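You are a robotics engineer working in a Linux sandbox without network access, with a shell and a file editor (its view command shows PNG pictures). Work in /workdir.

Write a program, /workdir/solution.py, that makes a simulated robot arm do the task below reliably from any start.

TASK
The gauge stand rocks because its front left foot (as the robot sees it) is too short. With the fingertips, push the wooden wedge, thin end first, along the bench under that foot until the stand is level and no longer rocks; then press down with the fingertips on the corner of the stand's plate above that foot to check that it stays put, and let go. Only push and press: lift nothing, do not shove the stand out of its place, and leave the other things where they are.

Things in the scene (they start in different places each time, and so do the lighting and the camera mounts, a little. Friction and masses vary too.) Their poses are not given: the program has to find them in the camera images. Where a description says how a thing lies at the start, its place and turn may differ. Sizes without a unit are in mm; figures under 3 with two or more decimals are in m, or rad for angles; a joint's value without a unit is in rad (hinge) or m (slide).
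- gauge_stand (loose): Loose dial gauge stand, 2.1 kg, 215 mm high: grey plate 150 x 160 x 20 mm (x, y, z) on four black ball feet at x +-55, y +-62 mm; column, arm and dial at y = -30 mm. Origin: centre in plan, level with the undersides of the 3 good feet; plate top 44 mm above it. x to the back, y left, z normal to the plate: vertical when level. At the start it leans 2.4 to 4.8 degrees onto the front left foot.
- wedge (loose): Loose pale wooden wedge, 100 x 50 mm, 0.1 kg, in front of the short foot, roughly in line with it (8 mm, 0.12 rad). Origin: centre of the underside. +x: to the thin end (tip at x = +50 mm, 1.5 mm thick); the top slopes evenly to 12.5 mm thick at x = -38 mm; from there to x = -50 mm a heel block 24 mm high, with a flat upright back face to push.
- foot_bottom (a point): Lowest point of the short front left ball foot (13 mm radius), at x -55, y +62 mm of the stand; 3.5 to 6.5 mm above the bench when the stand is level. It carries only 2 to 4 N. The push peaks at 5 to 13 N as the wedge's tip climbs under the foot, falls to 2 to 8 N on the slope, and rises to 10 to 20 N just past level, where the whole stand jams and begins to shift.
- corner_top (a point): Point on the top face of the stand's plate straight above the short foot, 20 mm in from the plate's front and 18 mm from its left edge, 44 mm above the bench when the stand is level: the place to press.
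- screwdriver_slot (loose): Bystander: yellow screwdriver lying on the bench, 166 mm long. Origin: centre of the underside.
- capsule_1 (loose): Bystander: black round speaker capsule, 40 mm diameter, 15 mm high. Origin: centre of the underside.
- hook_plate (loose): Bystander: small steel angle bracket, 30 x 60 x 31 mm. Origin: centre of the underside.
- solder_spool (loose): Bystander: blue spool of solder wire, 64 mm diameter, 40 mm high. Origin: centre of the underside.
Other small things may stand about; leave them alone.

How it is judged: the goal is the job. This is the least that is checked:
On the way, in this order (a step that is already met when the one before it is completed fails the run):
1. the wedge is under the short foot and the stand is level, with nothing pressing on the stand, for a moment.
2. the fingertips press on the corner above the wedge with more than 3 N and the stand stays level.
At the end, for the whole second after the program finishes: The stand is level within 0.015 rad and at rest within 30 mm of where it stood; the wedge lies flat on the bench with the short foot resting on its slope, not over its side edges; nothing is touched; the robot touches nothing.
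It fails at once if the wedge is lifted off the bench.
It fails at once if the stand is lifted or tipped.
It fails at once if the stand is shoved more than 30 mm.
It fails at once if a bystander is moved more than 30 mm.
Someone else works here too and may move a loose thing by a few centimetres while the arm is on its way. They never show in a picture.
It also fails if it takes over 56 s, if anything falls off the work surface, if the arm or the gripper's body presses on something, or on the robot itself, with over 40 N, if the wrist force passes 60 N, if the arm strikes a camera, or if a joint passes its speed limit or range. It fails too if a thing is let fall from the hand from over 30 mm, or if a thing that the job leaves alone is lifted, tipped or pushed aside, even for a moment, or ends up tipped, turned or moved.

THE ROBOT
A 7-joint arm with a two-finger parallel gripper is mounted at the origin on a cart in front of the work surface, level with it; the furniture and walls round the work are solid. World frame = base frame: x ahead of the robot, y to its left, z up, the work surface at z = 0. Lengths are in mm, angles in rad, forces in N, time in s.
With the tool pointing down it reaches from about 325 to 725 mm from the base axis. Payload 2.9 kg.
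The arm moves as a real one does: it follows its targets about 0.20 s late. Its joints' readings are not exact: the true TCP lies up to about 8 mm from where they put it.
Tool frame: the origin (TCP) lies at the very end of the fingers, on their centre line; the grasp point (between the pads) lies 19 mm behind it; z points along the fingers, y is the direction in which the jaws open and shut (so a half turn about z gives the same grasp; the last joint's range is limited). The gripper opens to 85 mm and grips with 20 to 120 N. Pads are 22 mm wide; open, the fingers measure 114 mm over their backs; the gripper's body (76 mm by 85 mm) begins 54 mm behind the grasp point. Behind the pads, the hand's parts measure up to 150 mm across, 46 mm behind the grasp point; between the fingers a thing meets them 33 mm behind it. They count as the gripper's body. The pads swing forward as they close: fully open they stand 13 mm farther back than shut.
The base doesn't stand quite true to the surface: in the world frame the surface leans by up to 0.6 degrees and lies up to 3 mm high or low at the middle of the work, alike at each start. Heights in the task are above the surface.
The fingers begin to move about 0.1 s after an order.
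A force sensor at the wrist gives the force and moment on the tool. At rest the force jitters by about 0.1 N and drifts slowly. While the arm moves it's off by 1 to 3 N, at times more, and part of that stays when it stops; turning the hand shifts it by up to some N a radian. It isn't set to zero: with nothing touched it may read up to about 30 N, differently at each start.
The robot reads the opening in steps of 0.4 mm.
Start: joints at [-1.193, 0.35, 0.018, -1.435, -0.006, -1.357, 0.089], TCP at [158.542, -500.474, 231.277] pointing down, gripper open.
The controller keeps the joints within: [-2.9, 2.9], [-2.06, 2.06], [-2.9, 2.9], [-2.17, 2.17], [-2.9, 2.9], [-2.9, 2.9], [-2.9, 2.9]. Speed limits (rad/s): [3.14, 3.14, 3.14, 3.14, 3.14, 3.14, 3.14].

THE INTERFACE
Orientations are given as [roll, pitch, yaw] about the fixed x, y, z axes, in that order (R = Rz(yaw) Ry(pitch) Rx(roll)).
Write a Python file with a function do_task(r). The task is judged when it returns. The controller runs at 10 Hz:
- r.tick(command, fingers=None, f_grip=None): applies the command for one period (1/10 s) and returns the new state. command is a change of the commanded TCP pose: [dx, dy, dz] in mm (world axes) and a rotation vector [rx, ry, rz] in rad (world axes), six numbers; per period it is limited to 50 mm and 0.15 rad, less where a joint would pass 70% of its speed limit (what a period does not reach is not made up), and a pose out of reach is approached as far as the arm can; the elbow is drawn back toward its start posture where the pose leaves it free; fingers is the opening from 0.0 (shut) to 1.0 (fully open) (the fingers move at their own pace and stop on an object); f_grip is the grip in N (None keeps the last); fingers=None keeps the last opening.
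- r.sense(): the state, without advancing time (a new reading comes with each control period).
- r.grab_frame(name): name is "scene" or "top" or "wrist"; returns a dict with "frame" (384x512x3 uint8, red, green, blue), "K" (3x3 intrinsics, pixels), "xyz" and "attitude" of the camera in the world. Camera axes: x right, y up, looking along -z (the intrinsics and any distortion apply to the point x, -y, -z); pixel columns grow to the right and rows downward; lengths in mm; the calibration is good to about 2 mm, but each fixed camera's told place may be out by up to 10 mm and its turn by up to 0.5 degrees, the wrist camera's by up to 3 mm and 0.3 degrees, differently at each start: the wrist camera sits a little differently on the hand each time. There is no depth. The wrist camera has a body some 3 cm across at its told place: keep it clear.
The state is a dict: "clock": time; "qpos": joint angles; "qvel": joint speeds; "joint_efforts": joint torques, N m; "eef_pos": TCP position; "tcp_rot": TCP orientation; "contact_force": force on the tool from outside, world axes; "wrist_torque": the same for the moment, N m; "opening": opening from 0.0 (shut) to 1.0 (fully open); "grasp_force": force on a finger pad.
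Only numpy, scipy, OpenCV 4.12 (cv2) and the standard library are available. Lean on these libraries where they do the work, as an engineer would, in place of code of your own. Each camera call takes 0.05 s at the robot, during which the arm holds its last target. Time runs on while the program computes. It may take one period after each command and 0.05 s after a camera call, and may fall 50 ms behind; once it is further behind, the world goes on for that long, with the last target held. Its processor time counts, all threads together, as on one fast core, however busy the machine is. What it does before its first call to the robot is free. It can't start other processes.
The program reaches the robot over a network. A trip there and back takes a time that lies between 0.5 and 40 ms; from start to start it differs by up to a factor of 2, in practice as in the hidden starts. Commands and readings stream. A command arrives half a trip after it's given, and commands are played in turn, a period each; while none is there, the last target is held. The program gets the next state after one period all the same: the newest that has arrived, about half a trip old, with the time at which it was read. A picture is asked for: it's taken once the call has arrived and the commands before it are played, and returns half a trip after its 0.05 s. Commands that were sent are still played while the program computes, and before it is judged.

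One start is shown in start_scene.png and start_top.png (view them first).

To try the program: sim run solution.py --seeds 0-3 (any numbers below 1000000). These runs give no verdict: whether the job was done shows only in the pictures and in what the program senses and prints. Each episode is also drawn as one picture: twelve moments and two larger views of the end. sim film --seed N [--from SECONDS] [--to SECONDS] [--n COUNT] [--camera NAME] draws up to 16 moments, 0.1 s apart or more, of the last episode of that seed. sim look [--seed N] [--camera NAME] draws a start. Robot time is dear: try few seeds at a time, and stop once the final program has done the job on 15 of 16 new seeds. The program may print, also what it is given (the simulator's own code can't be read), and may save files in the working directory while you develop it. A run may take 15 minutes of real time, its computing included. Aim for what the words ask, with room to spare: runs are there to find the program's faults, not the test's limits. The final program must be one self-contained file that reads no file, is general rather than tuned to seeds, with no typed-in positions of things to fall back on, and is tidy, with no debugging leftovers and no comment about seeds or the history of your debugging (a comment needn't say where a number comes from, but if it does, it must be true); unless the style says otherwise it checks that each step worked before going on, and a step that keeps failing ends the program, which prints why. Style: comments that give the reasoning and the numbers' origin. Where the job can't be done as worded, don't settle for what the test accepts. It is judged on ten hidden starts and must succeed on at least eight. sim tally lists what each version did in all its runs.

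View /workdir/start_scene.png

View /workdir/start_top.png

```bash
cd /workdir; ls -la; sim --help; sim run --help; sim look --help; sim film --help; nproc; python3 -c "import matplotlib; print(1)"; python3 --version
```

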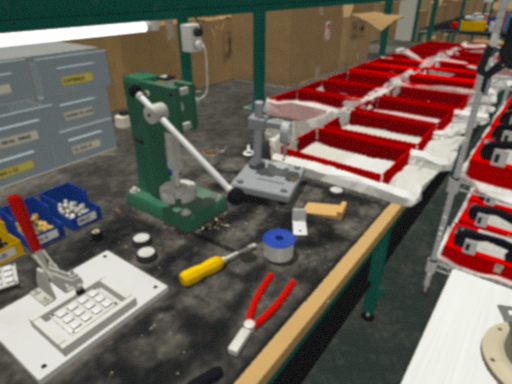

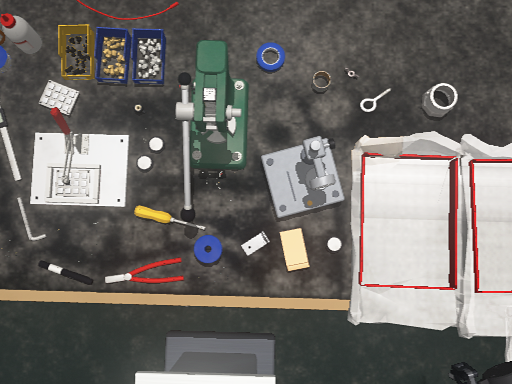

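```text
total 612
drwxr-xr-x  3 agent agent   4096 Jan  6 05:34 .
drwxr-xr-x 23 root  root    4096 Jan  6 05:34 ..
drwxr-xr-x  2 agent agent   4096 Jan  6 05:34 pics
-rw-r--r--  1 agent agent 339683 Jan  1  1970 start_scene.png
-rw-r--r--  1 agent agent 270957 Jan  1  1970 start_top.png
usage: sim [-h] {run,look,film,tally} ...

positional arguments:
  {run,look,film,tally}

options:
  -h, --help            show this help message and exit
usage: sim run [-h] [--seeds SEEDS] [--film] program

positional arguments:
  program

options:
  -h, --help     show this help message and exit
  --seeds SEEDS
  --film
usage: sim look [-h] [--seed SEED] [--camera CAMERA]

options:
  -h, --help       show this help message and exit
  --seed SEED
  --camera CAMERA
usage: sim film [-h] [--seed SEED] [--from START] [--to STOP] [--n N]
                [--camera CAMERA]

options:
  -h, --help       show this help message and exit
  --seed SEED
  --from START
  --to STOP
  --n N
  --camera CAMERA
4
Python 3.13.15
Traceback (most recent call last):
  File "<string>", line 1, in <module>
    import matplotlib; print(1)
    ^^^^^^^^^^^^^^^^^
ModuleNotFoundError: No module named 'matplotlib'
```

```bash
cd /workdir; for s in 0 1 2 3 4 5; do sim look --seed $s --camera top; done; sim look --seed 0 --camera wrist; sim look --seed 0; ls pics; sim tally
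```

```text
picture: /workdir/pics/look_1.png
picture: /workdir/pics/look_2.png
picture: /workdir/pics/look_3.png
picture: /workdir/pics/look_4.png
picture: /workdir/pics/look_5.png
picture: /workdir/pics/look_6.png
picture: /workdir/pics/look_7.png
picture: /workdir/pics/look_8.png
look_1.png
look_2.png
look_3.png
look_4.png
look_5.png
look_6.png
look_7.png
look_8.png
no runs yet
```

```bash
cd /workdir; python3 -c "
import cv2,numpy as np
im=[cv2.imread(f'pics/look_{i}.png') for i in range(1,9)]
print([i.shape for i in im])
im=[cv2.resize(i,(512,384)) for i in im]
cv2.imwrite('m.png',np.vstack([np.hstack(im[:3]),np.hstack(im[3:6]),np.hstack(im[6:]+[im[0]*0])]))"
```

View /workdir/m.png

```text
[(384, 512, 3), (384, 512, 3), (384, 512, 3), (384, 512, 3), (384, 512, 3), (384, 512, 3), (384, 512, 3), (384, 512, 3)]
```

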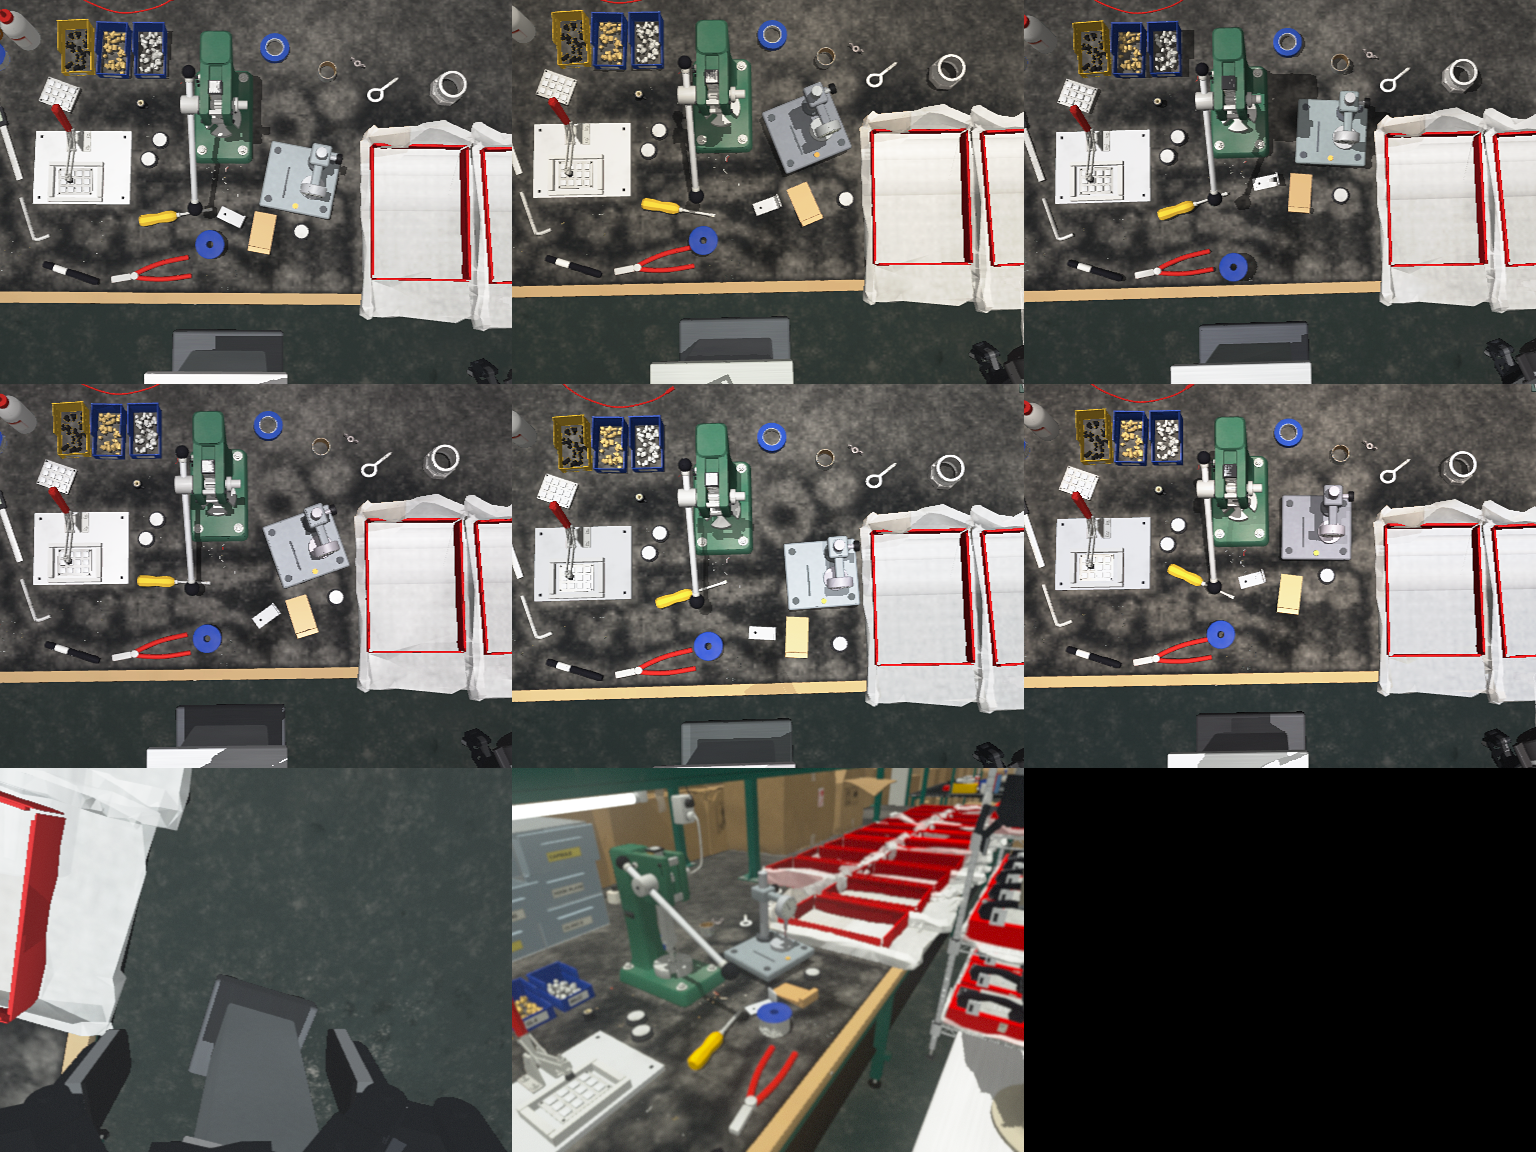

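```bash
cd /workdir; mkdir -p d; cat > p0.py <<'E'
import numpy as np, pickle, os
def do_task(r):
    s=r.sense(); print(s)
    D={n:r.grab_frame(n) for n in ('top','scene','wrist')}
    for n in D: print(n,{k:v for k,v in D[n].items() if k!='frame'})
    D['s']=s
    pickle.dump(D,open('/workdir/d/p0.pkl','wb'))
    print(os.getcwd(), [a for a in dir(r) if not a.startswith('_')])
E
sim run p0.py --seeds 0; ls d
```

```text
seed 0: ran (1.47 s)
  peaks (forces smoothed over 0.04 s; joint_speed as a share of its limit): {'wrist_N': 0.81, 'joint_speed': 0.01}
  printed:
    {'clock': 0.0, 'qpos': array([-1.19717738,  0.35483685,  0.02235685, -1.44137793, -0.00582388,
           -1.35679979,  0.09043319]), 'qvel': array([-2.21084838e-03, -4.25997212e-05, -1.56785028e-03, -2.78660246e-04,
            7.70685962e-04,  2.45343140e-03,  2.36079285e-04]), 'joint_efforts': array([ 2.51253904e-02, -2.31319993e+01, -1.06516545e+00,  1.22669746e+01,
           -2.25463111e+00,  6.05675935e-03,  2.15898744e-02]), 'eef_pos': array([ 157.83480486, -498.35141514,  225.87613054]), 'tcp_rot': array([-3.14053401,  0.01147652, -1.26530174]), 'contact_force': array([  5.45095672,  10.6480424 , -17.84639802]), 'wrist_torque': array([ 0.3523856 , -0.0146812 ,  0.09734185]), 'grasp_force': 0.0, 'opening': 0.9988875878220139}
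    top {'K': array([[597.31231842,   0.        , 255.82886314],
           [  0.        , 597.31231842, 192.47396322],
           [  0.        ,   0.        ,   1.        ]]), 'xyz': array([ 423.32849692,  -91.6872203 , 1366.36694638]), 'attitude': array([ 0.09997544,  0.00358637, -1.57098312])}
    scene {'K': array([[388.51171279,   0.        , 260.03424604],
           [  0.        , 388.51171279, 194.27043864],
           [  0.        ,   0.        ,   1.        ]]), 'xyz': array([112.35681387, 485.27142737, 460.27230457]), 'attitude': array([ 1.0618888 ,  0.02125218, -2.56280693])}
    wrist {'K': array([[340.01744031,   0.        , 252.98755015],
           [  0.        , 340.01744031, 191.46274504],
           [  0.        ,   0.        ,   1.        ]]), 'xyz': array([ 169.80567942, -581.15892307,  368.8759889 ]), 'attitude': array([-3.30916046e-01,  4.60597565e-04, -2.83617797e+00])}
    /workdir ['MotionError', 'grab_frame', 'sense', 'tick']
1 run
p0.pkl
```

```bash
cd /workdir; python3 -c "
import cv2,numpy as np,pickle
from scipy.spatial.transform import Rotation as R
D=pickle.load(open('d/p0.pkl','rb'));s=D['s'];w=D['wrist']
Rt=R.from_euler('xyz',s['tcp_rot'])
print(Rt.inv().apply(w['xyz']-s['eef_pos']),(Rt.inv()*R.from_euler('xyz',w['attitude'])).as_matrix())
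im=[cv2.imread(f'pics/look_{i}.png') for i in range(1,7)]+[cv2.imread('start_top.png'),D['top']['frame'][:,:,::-1]]
c=[cv2.resize(i[70:290,190:370],None,fx=2.5,fy=2.5,interpolation=cv2.INTER_CUBIC) for i in im]
cv2.imwrite('m.png',np.vstack([np.hstack(c[:4]),np.hstack(c[4:])]))
for i,p in zip(im,[(262,232),(293,203),(276,192),(302,232),(285,252),(266,210),(294,248),(262,232)]):
  h=cv2.cvtColor(np.ascontiguousarray(i),cv2.COLOR_BGR2HSV);print(h[p[1],p[0]],h[297,100])
"
```

View /workdir/m.png

```text
[  80.92725775   13.33660241 -143.9522792 ] [[-7.46165997e-05  9.49411582e-01  3.14034459e-01]
 [ 9.99999819e-01  2.58370079e-04 -5.43516658e-04]
 [-5.97158118e-04  3.14034362e-01 -9.49411430e-01]]
[ 19  96 237] [ 17  99 211]
[ 19 102 243] [75 37 55]
[ 18 107 232] [ 17 105 221]
[ 21  78 245] [ 17 102 133]
[ 25  68 249] [15 14 75]
[ 25  73 249] [ 19  99 239]
[ 21  68 250] [ 17 103 198]
[ 19  96 237] [ 17  99 211]
```

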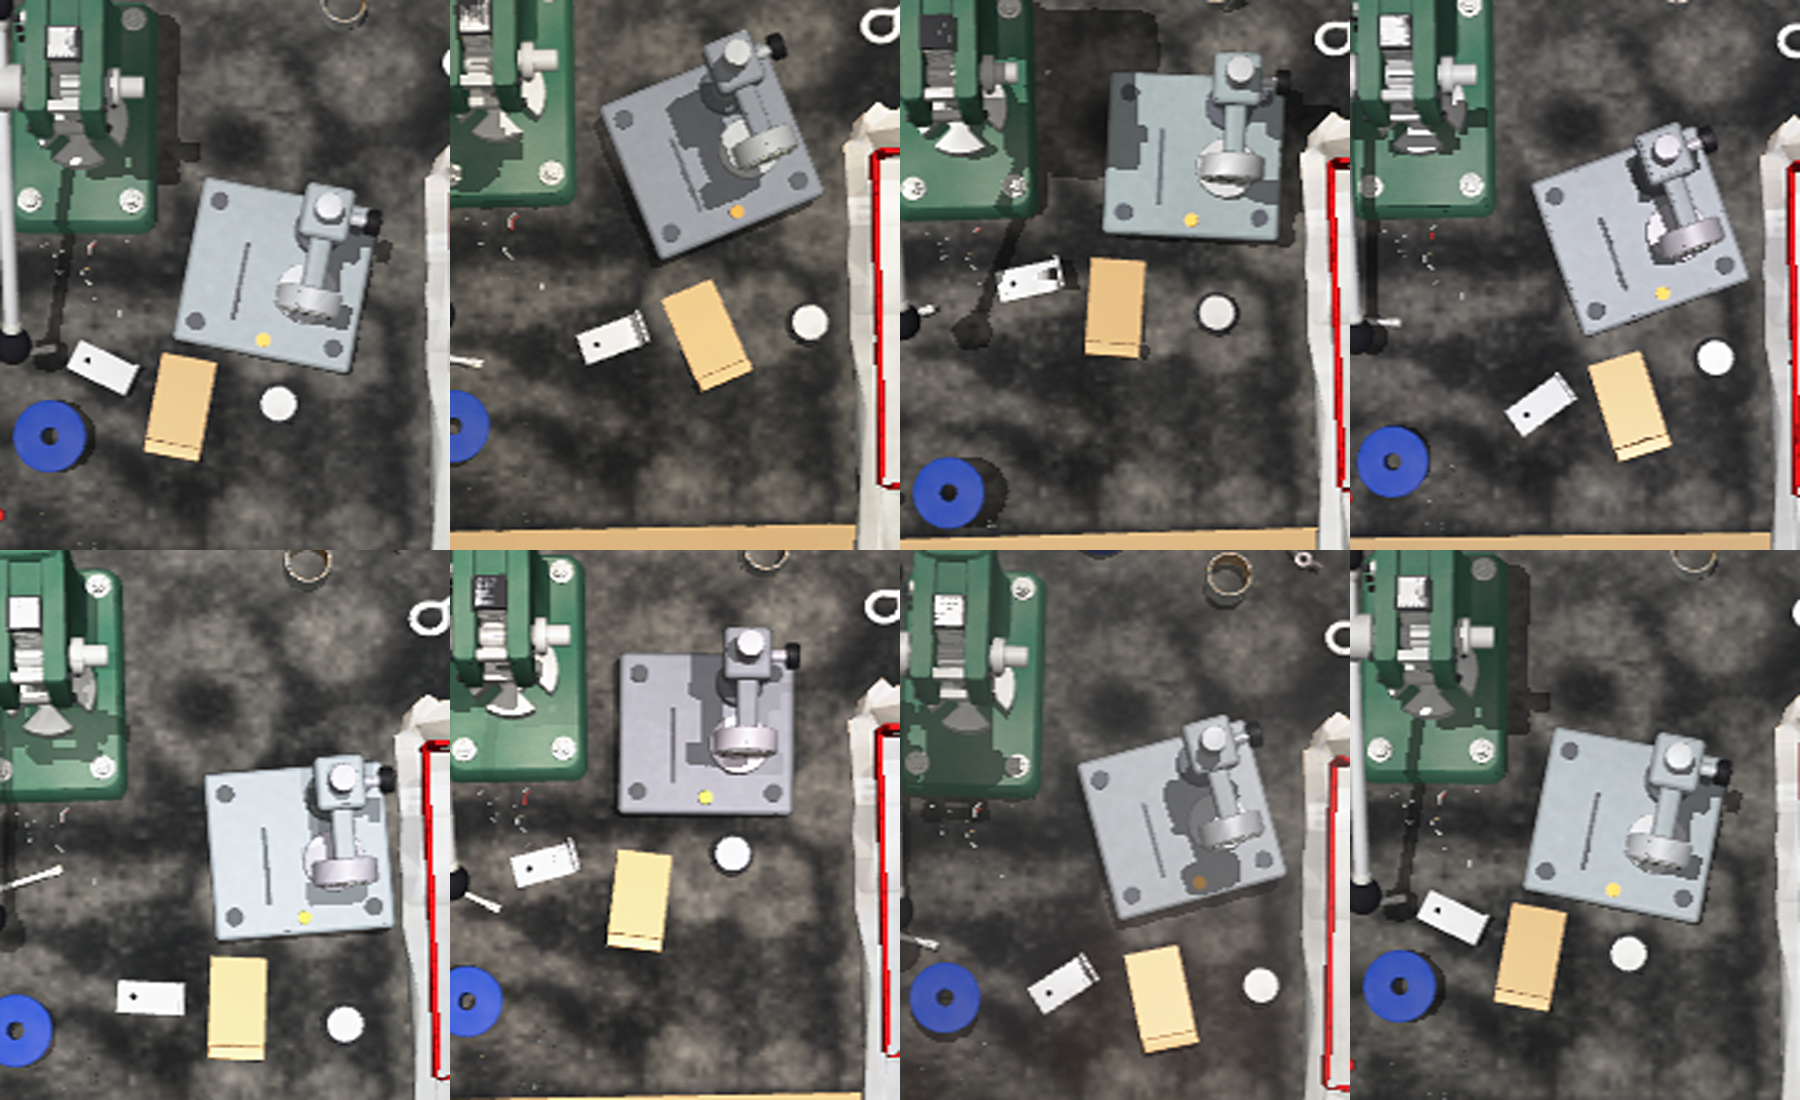

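```bash
cd /workdir; cat > p1.py <<'E'
import numpy as np, pickle, cv2, time
from scipy.spatial.transform import Rotation as R
def back(f,uv,z):
    uv=np.atleast_2d(uv);K=f['K']
    d=np.c_[(uv[:,0]-K[0,2])/K[0,0],-(uv[:,1]-K[1,2])/K[1,1],-np.ones(len(uv))]
    d=R.from_euler('xyz',f['attitude']).apply(d)
    return f['xyz']+d*((z-f['xyz'][2])/d[:,2])[:,None]
def wedge(f):
    h=cv2.cvtColor(f['frame'],cv2.COLOR_RGB2HSV)
    m=cv2.inRange(h,(10,45,100),(32,160,255))
    m=cv2.morphologyEx(m,cv2.MORPH_CLOSE,np.ones((3,3)));m=cv2.morphologyEx(m,cv2.MORPH_OPEN,np.ones((5,5)))
    best=[]
    for c in cv2.findContours(m,0,1)[0]:
        p=back(f,c[:,0].astype(float),10)[:,:2].astype(np.float32)
        (x,y),(a,b),t=cv2.minAreaRect(p);t=np.radians(t)
        if a<b:a,b,t=b,a,t+np.pi/2
        best.append((abs(a-100)+abs(b-50),x,y,(t+np.pi/2)%np.pi-np.pi/2))
    return min(best)
def do_task(r):
    L=[]
    s=r.sense();P=s['eef_pos'].copy();Q=R.from_euler('xyz',s['tcp_rot'])
    def shot(tag,names=('wrist',)):
        L.append(dict(tag=tag,s=r.sense(),**{n:r.grab_frame(n) for n in names}))
    def go(p,yaw,T,fing=None):
        nonlocal P,Q
        q=R.from_euler('xyz',[np.pi,0,yaw]);dp=p-P;dr=(q*Q.inv()).as_rotvec();n=int(T*10)
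        u=np.linspace(0,1,n+1);u=np.diff(u*u*(3-2*u))
        for k in u:r.tick(np.r_[dp*k,dr*k],fingers=fing)
        P,Q=p,q
        for _ in range(6):s=r.tick(np.zeros(6))
        print(round(s['clock'],1),np.round(s['eef_pos']-p,2),np.round(s['tcp_rot'],3),np.round(s['qpos'],2),np.round(s['contact_force'],1),s['opening'])
    shot('start',('top','scene'))
    e,x,y,t=wedge(L[0]['top']);print(e,x,y,t)
    u=np.array([np.cos(t),np.sin(t),0]);c=np.array([x,y,0]);Z=np.array([0,0,1.])
    go(c+u*20+Z*250,t,3,0.25);shot('high',('wrist','top'))
    go(c+u*20+Z*130,t,1.5);shot('mid')
    go(c-u*30+Z*100,t,1.2);shot('mid2')
    go(c-u*75+Z*60,t,1.2);shot('low',('wrist','top','scene'))
    go(c-u*75+Z*25,t,1);shot('low2')
    go(c-u*75+Z*100,t,1)
    print(wedge(L[1]['top']))
    pickle.dump(L,open(f'/workdir/d/p1_{int(x)}_{int(y)}.pkl','wb'))
E
sim run p1.py --seeds 0-2; ls d pics
```

```text
seed 0: ran (14.38 s)
  peaks (forces smoothed over 0.04 s; joint_speed as a share of its limit): {'wrist_N': 1.18, 'joint_speed': 0.14}
  printed:
    10.063575744628906 468.6884765625 -100.20465850830078 -0.19696832632864236
    3.7 [ 0.67 -2.79  5.49] [ 3.139 -0.012 -0.196] [-0.33  0.24  0.25 -1.52 -0.06 -1.38  0.13] [  3.2   9.8 -17.5] 0.2507845433255269
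    5.9 [-0.43 -1.95  4.63] [ 3.14  -0.009 -0.196] [-0.2   0.35  0.09 -1.7  -0.04 -1.08  0.1 ] [  3.6  10.  -16.9] 0.2507845433255269
    7.8 [ 0.45 -2.1   5.76] [ 3.141 -0.012 -0.196] [-0.12  0.3   0.   -1.86 -0.   -0.97  0.08] [  3.6  10.1 -17.4] 0.2507845433255269
    9.7 [ 0.73 -2.11  5.88] [ 3.141 -0.013 -0.196] [-0.06  0.28 -0.06 -2.02  0.02 -0.83  0.07] [  3.4   9.7 -17.1] 0.2507845433255269
    11.4 [ 0.35 -2.08  5.27] [ 3.14  -0.011 -0.196] [-0.04  0.35 -0.08 -2.05  0.04 -0.73  0.05] [  3.2   9.6 -17.4] 0.2507845433255269
    13.1 [ 0.63 -2.12  5.29] [ 3.141 -0.011 -0.196] [-0.02  0.22 -0.1  -1.97  0.02 -0.94  0.06] [  3.5  10.  -17.4] 0.2507845433255269
    (47.077022552490234, 910.3944702148438, 245.8043975830078, np.float64(-0.001399757468945495))
seed 1: ran (14.34 s)
  peaks (forces smoothed over 0.04 s; joint_speed as a share of its limit): {'wrist_N': 1.18, 'joint_speed': 0.11}
  printed:
    10.866512298583984 494.08612060546875 -181.44598388671875 0.3959923799922298
    3.7 [ 0.29 -3.34  5.49] [ 3.139 -0.011  0.396] [-0.46  0.33  0.29 -1.39 -0.09 -1.42 -0.57] [ 1.7 -8.  -4.2] 0.2507845433255269
    5.9 [-0.4  -1.79  4.58] [-3.141 -0.009  0.397] [-0.34  0.44  0.12 -1.57 -0.05 -1.13 -0.61] [ 1.5 -8.  -4.1] 0.2507845433255269
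    7.8 [ 0.32 -2.48  5.79] [ 3.14  -0.012  0.396] [-0.34  0.41  0.03 -1.7  -0.01 -1.02 -0.7 ] [ 1.7 -8.1 -3.7] 0.2507845433255269
    9.6 [ 0.2  -2.87  5.34] [ 3.141 -0.011  0.395] [-0.36  0.41 -0.02 -1.82  0.02 -0.9  -0.79] [ 1.7 -8.1 -3.7] 0.2507845433255269
    11.4 [ 0.56 -2.06  5.36] [ 3.141 -0.011  0.397] [-0.35  0.47 -0.03 -1.85  0.03 -0.81 -0.8 ] [ 1.9 -8.1 -3.8] 0.2507845433255269
    13.0 [ 0.66 -2.06  5.3 ] [ 3.141 -0.011  0.397] [-0.34  0.36 -0.04 -1.78  0.03 -1.   -0.79] [ 1.6 -8.  -3.9] 0.2507845433255269
    (11.43496322631836, 566.283935546875, -210.12213134765625, np.float64(-0.1839222990966709))
seed 2: ran (14.39 s)
  peaks (forces smoothed over 0.04 s; joint_speed as a share of its limit): {'wrist_N': 1.19, 'joint_speed': 0.13}
  printed:
    12.561119079589844 543.5090942382812 -144.03126525878906 -0.106034824065941
    3.7 [ 0.18 -4.04  5.49] [ 3.139 -0.011 -0.107] [-0.37  0.43  0.29 -1.25 -0.12 -1.46  0.01] [ -0.6  -3.6 -14.5] 0.2507845433255269
    5.9 [-0.2  -1.88  4.71] [ 3.141 -0.009 -0.105] [-0.27  0.52  0.14 -1.44 -0.07 -1.18 -0.02] [ -1.   -3.8 -14.3] 0.2507845433255269
    7.8 [ 0.52 -2.09  5.68] [ 3.14  -0.012 -0.105] [-0.23  0.46  0.05 -1.62 -0.03 -1.05 -0.06] [ -0.8  -3.5 -14.7] 0.2507845433255269
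    9.7 [ 0.72 -2.11  5.76] [ 3.14  -0.012 -0.105] [-0.19  0.43 -0.01 -1.79  0.   -0.91 -0.09] [ -0.6  -3.7 -14.6] 0.2507845433255269
    11.4 [ 0.47 -2.07  5.32] [ 3.141 -0.011 -0.105] [-0.18  0.49 -0.02 -1.82  0.01 -0.82 -0.1 ] [ -0.6  -3.5 -14.5] 0.2507845433255269
    13.1 [ 0.64 -1.98  5.26] [ 3.141 -0.011 -0.105] [-0.17  0.39 -0.03 -1.74  0.02 -1.   -0.1 ] [ -0.5  -3.6 -14.8] 0.2507845433255269
    (14.627239227294922, 542.0848388671875, -143.9835205078125, np.float64(-0.08986357729476158))
seed 0 drawn, picture: /workdir/pics/film_4_0.png
seed 1 drawn, picture: /workdir/pics/film_4_1.png
seed 2 drawn, picture: /workdir/pics/film_4_2.png
3 run
d:
p0.pkl
p1_468_-100.pkl
p1_494_-181.pkl
p1_543_-144.pkl

pics:
film_4_0.png
film_4_1.png
film_4_2.png
look_1.png
look_2.png
look_3.png
look_4.png
look_5.png
look_6.png
look_7.png
look_8.png
```

```bash
cd /workdir; cat > mont.py <<'E'
import cv2,numpy as np
def mont(ims,cols,fn='m.png',sc=1):
    ims=[cv2.resize(np.ascontiguousarray(i),None,fx=sc,fy=sc,interpolation=cv2.INTER_CUBIC) for i in ims]
    while len(ims)%cols: ims.append(ims[0]*0)
    cv2.imwrite(fn,np.vstack([np.hstack(ims[i:i+cols]) for i in range(0,len(ims),cols)])[:,:,::-1])
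E
python3 -c "
import pickle,glob
from mont import *
I=[];J=[]
for f in sorted(glob.glob('d/p1_*')):
  L=pickle.load(open(f,'rb'))
  I+=[L[i]['wrist']['frame'] for i in (1,2,4,5)]
  J+=[L[0]['top']['frame'],L[1]['top']['frame'],L[4]['top']['frame'],L[4]['scene']['frame']]
mont(I,4);mont(J,4,'m2.png')"
```

View /workdir/m.png

View /workdir/m2.png

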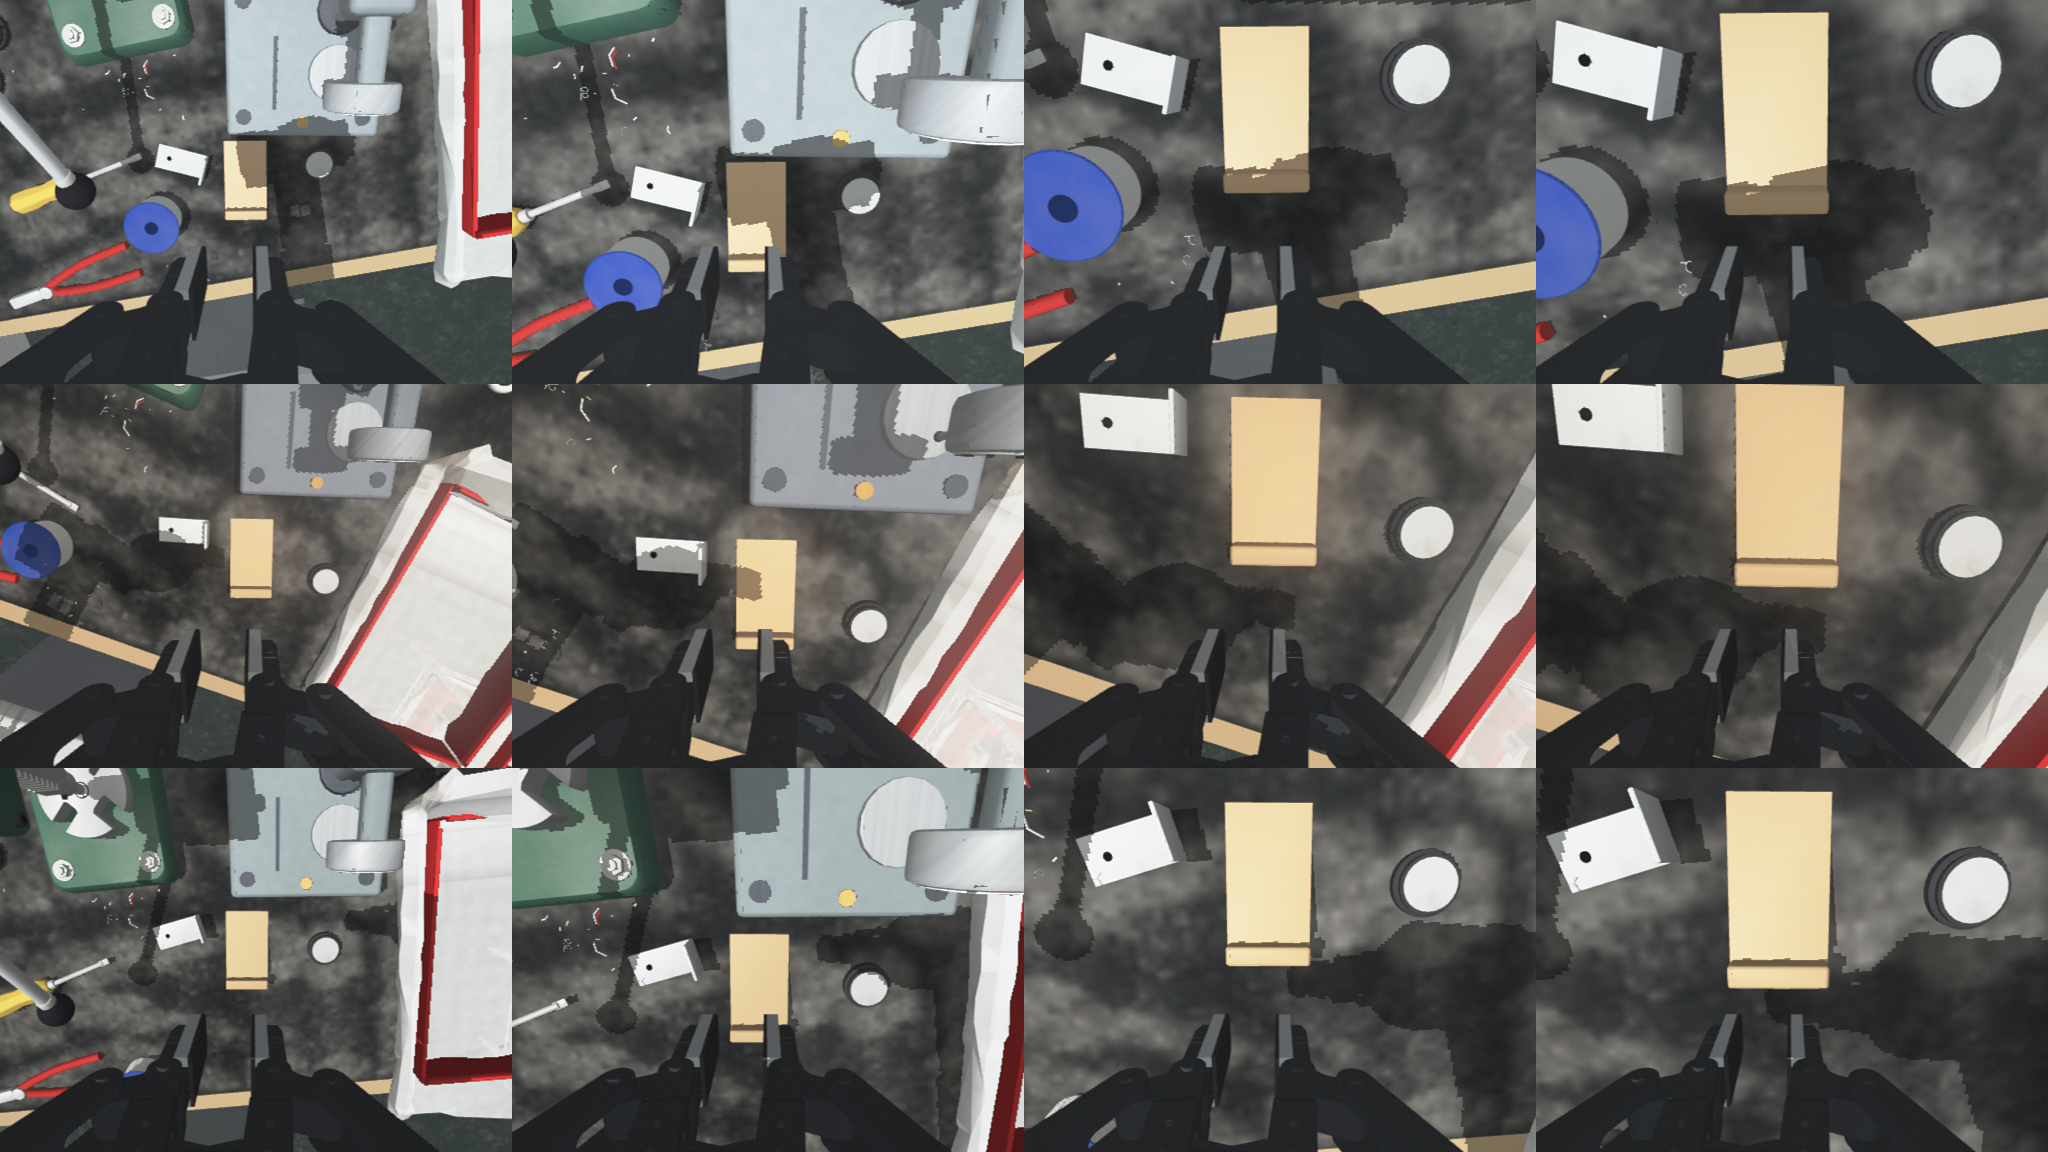

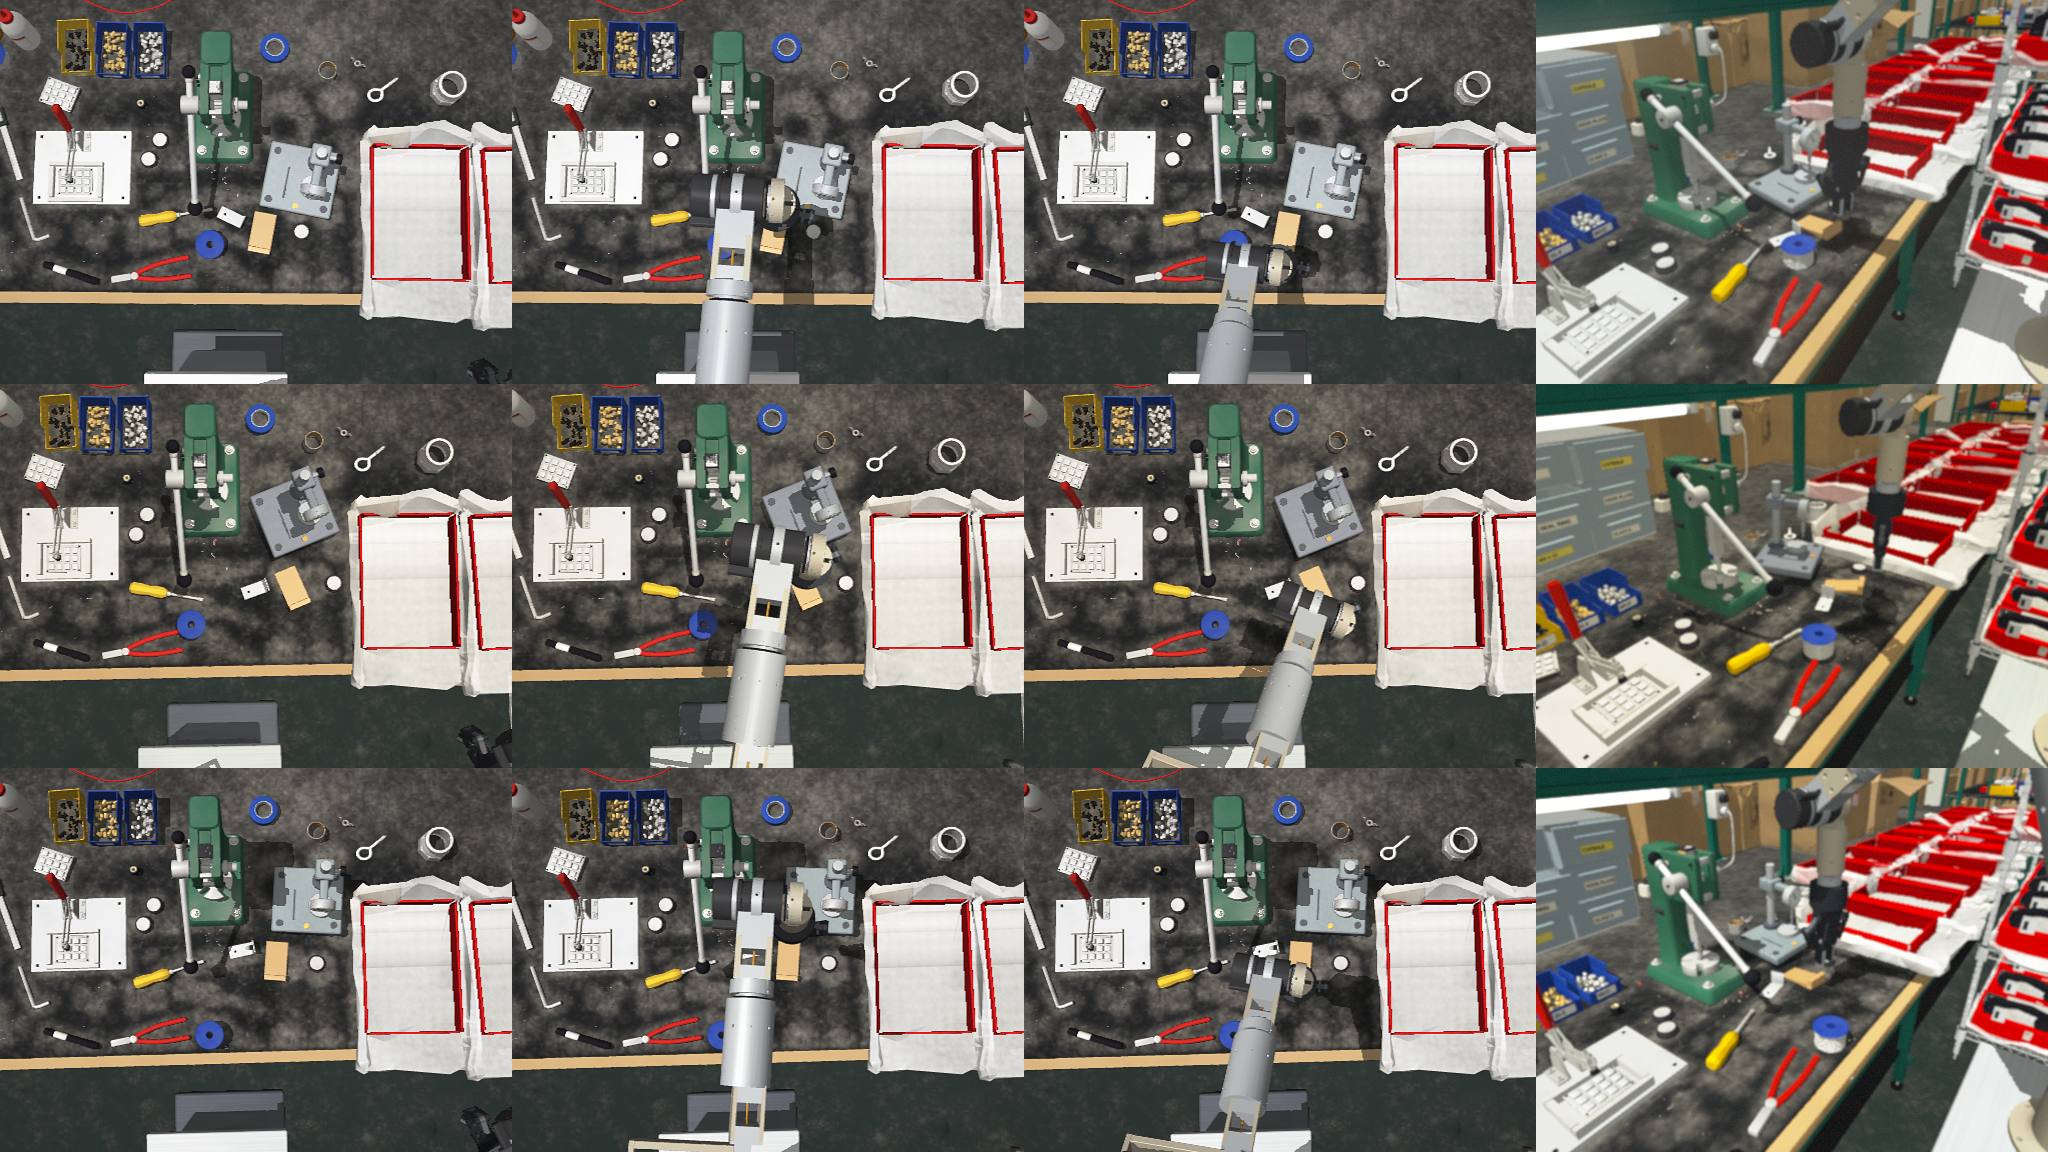

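```bash
cd /workdir; cat > t1.py <<'E'
import pickle,glob
from mont import *
from p1 import *
def proj(f,P):
    c=R.from_euler('xyz',f['attitude']).inv().apply(P-f['xyz']);K=f['K']
    return np.c_[K[0,2]+K[0,0]*c[:,0]/-c[:,2],K[1,2]+K[1,1]*c[:,1]/c[:,2]]
I=[]
for f in sorted(glob.glob('d/p1_*')):
  L=pickle.load(open(f,'rb'))
  e,x,y,t=wedge(L[0]['top'])
  a,b=np.meshgrid(np.arange(220,20,-1/3),np.arange(50,-170,-1/3),indexing='ij')
  P=np.c_[(x+a*np.cos(t)-b*np.sin(t)).ravel(),(y+a*np.sin(t)+b*np.cos(t)).ravel(),np.full(a.size,41.)]
  for fr in (L[1]['wrist'],L[2]['wrist'],L[0]['top']):
    uv=proj(fr,P).reshape(*a.shape,2).astype(np.float32)
    I.append(cv2.remap(fr['frame'],uv,None,cv2.INTER_CUBIC))
mont(I,3)
mont([pickle.load(open(f,'rb'))[5]['wrist']['frame'][:330,150:350] for f in sorted(glob.glob('d/p1_*'))],3,'m2.png',3)
E
python3 t1.py
```

View /workdir/m.png

View /workdir/m2.png

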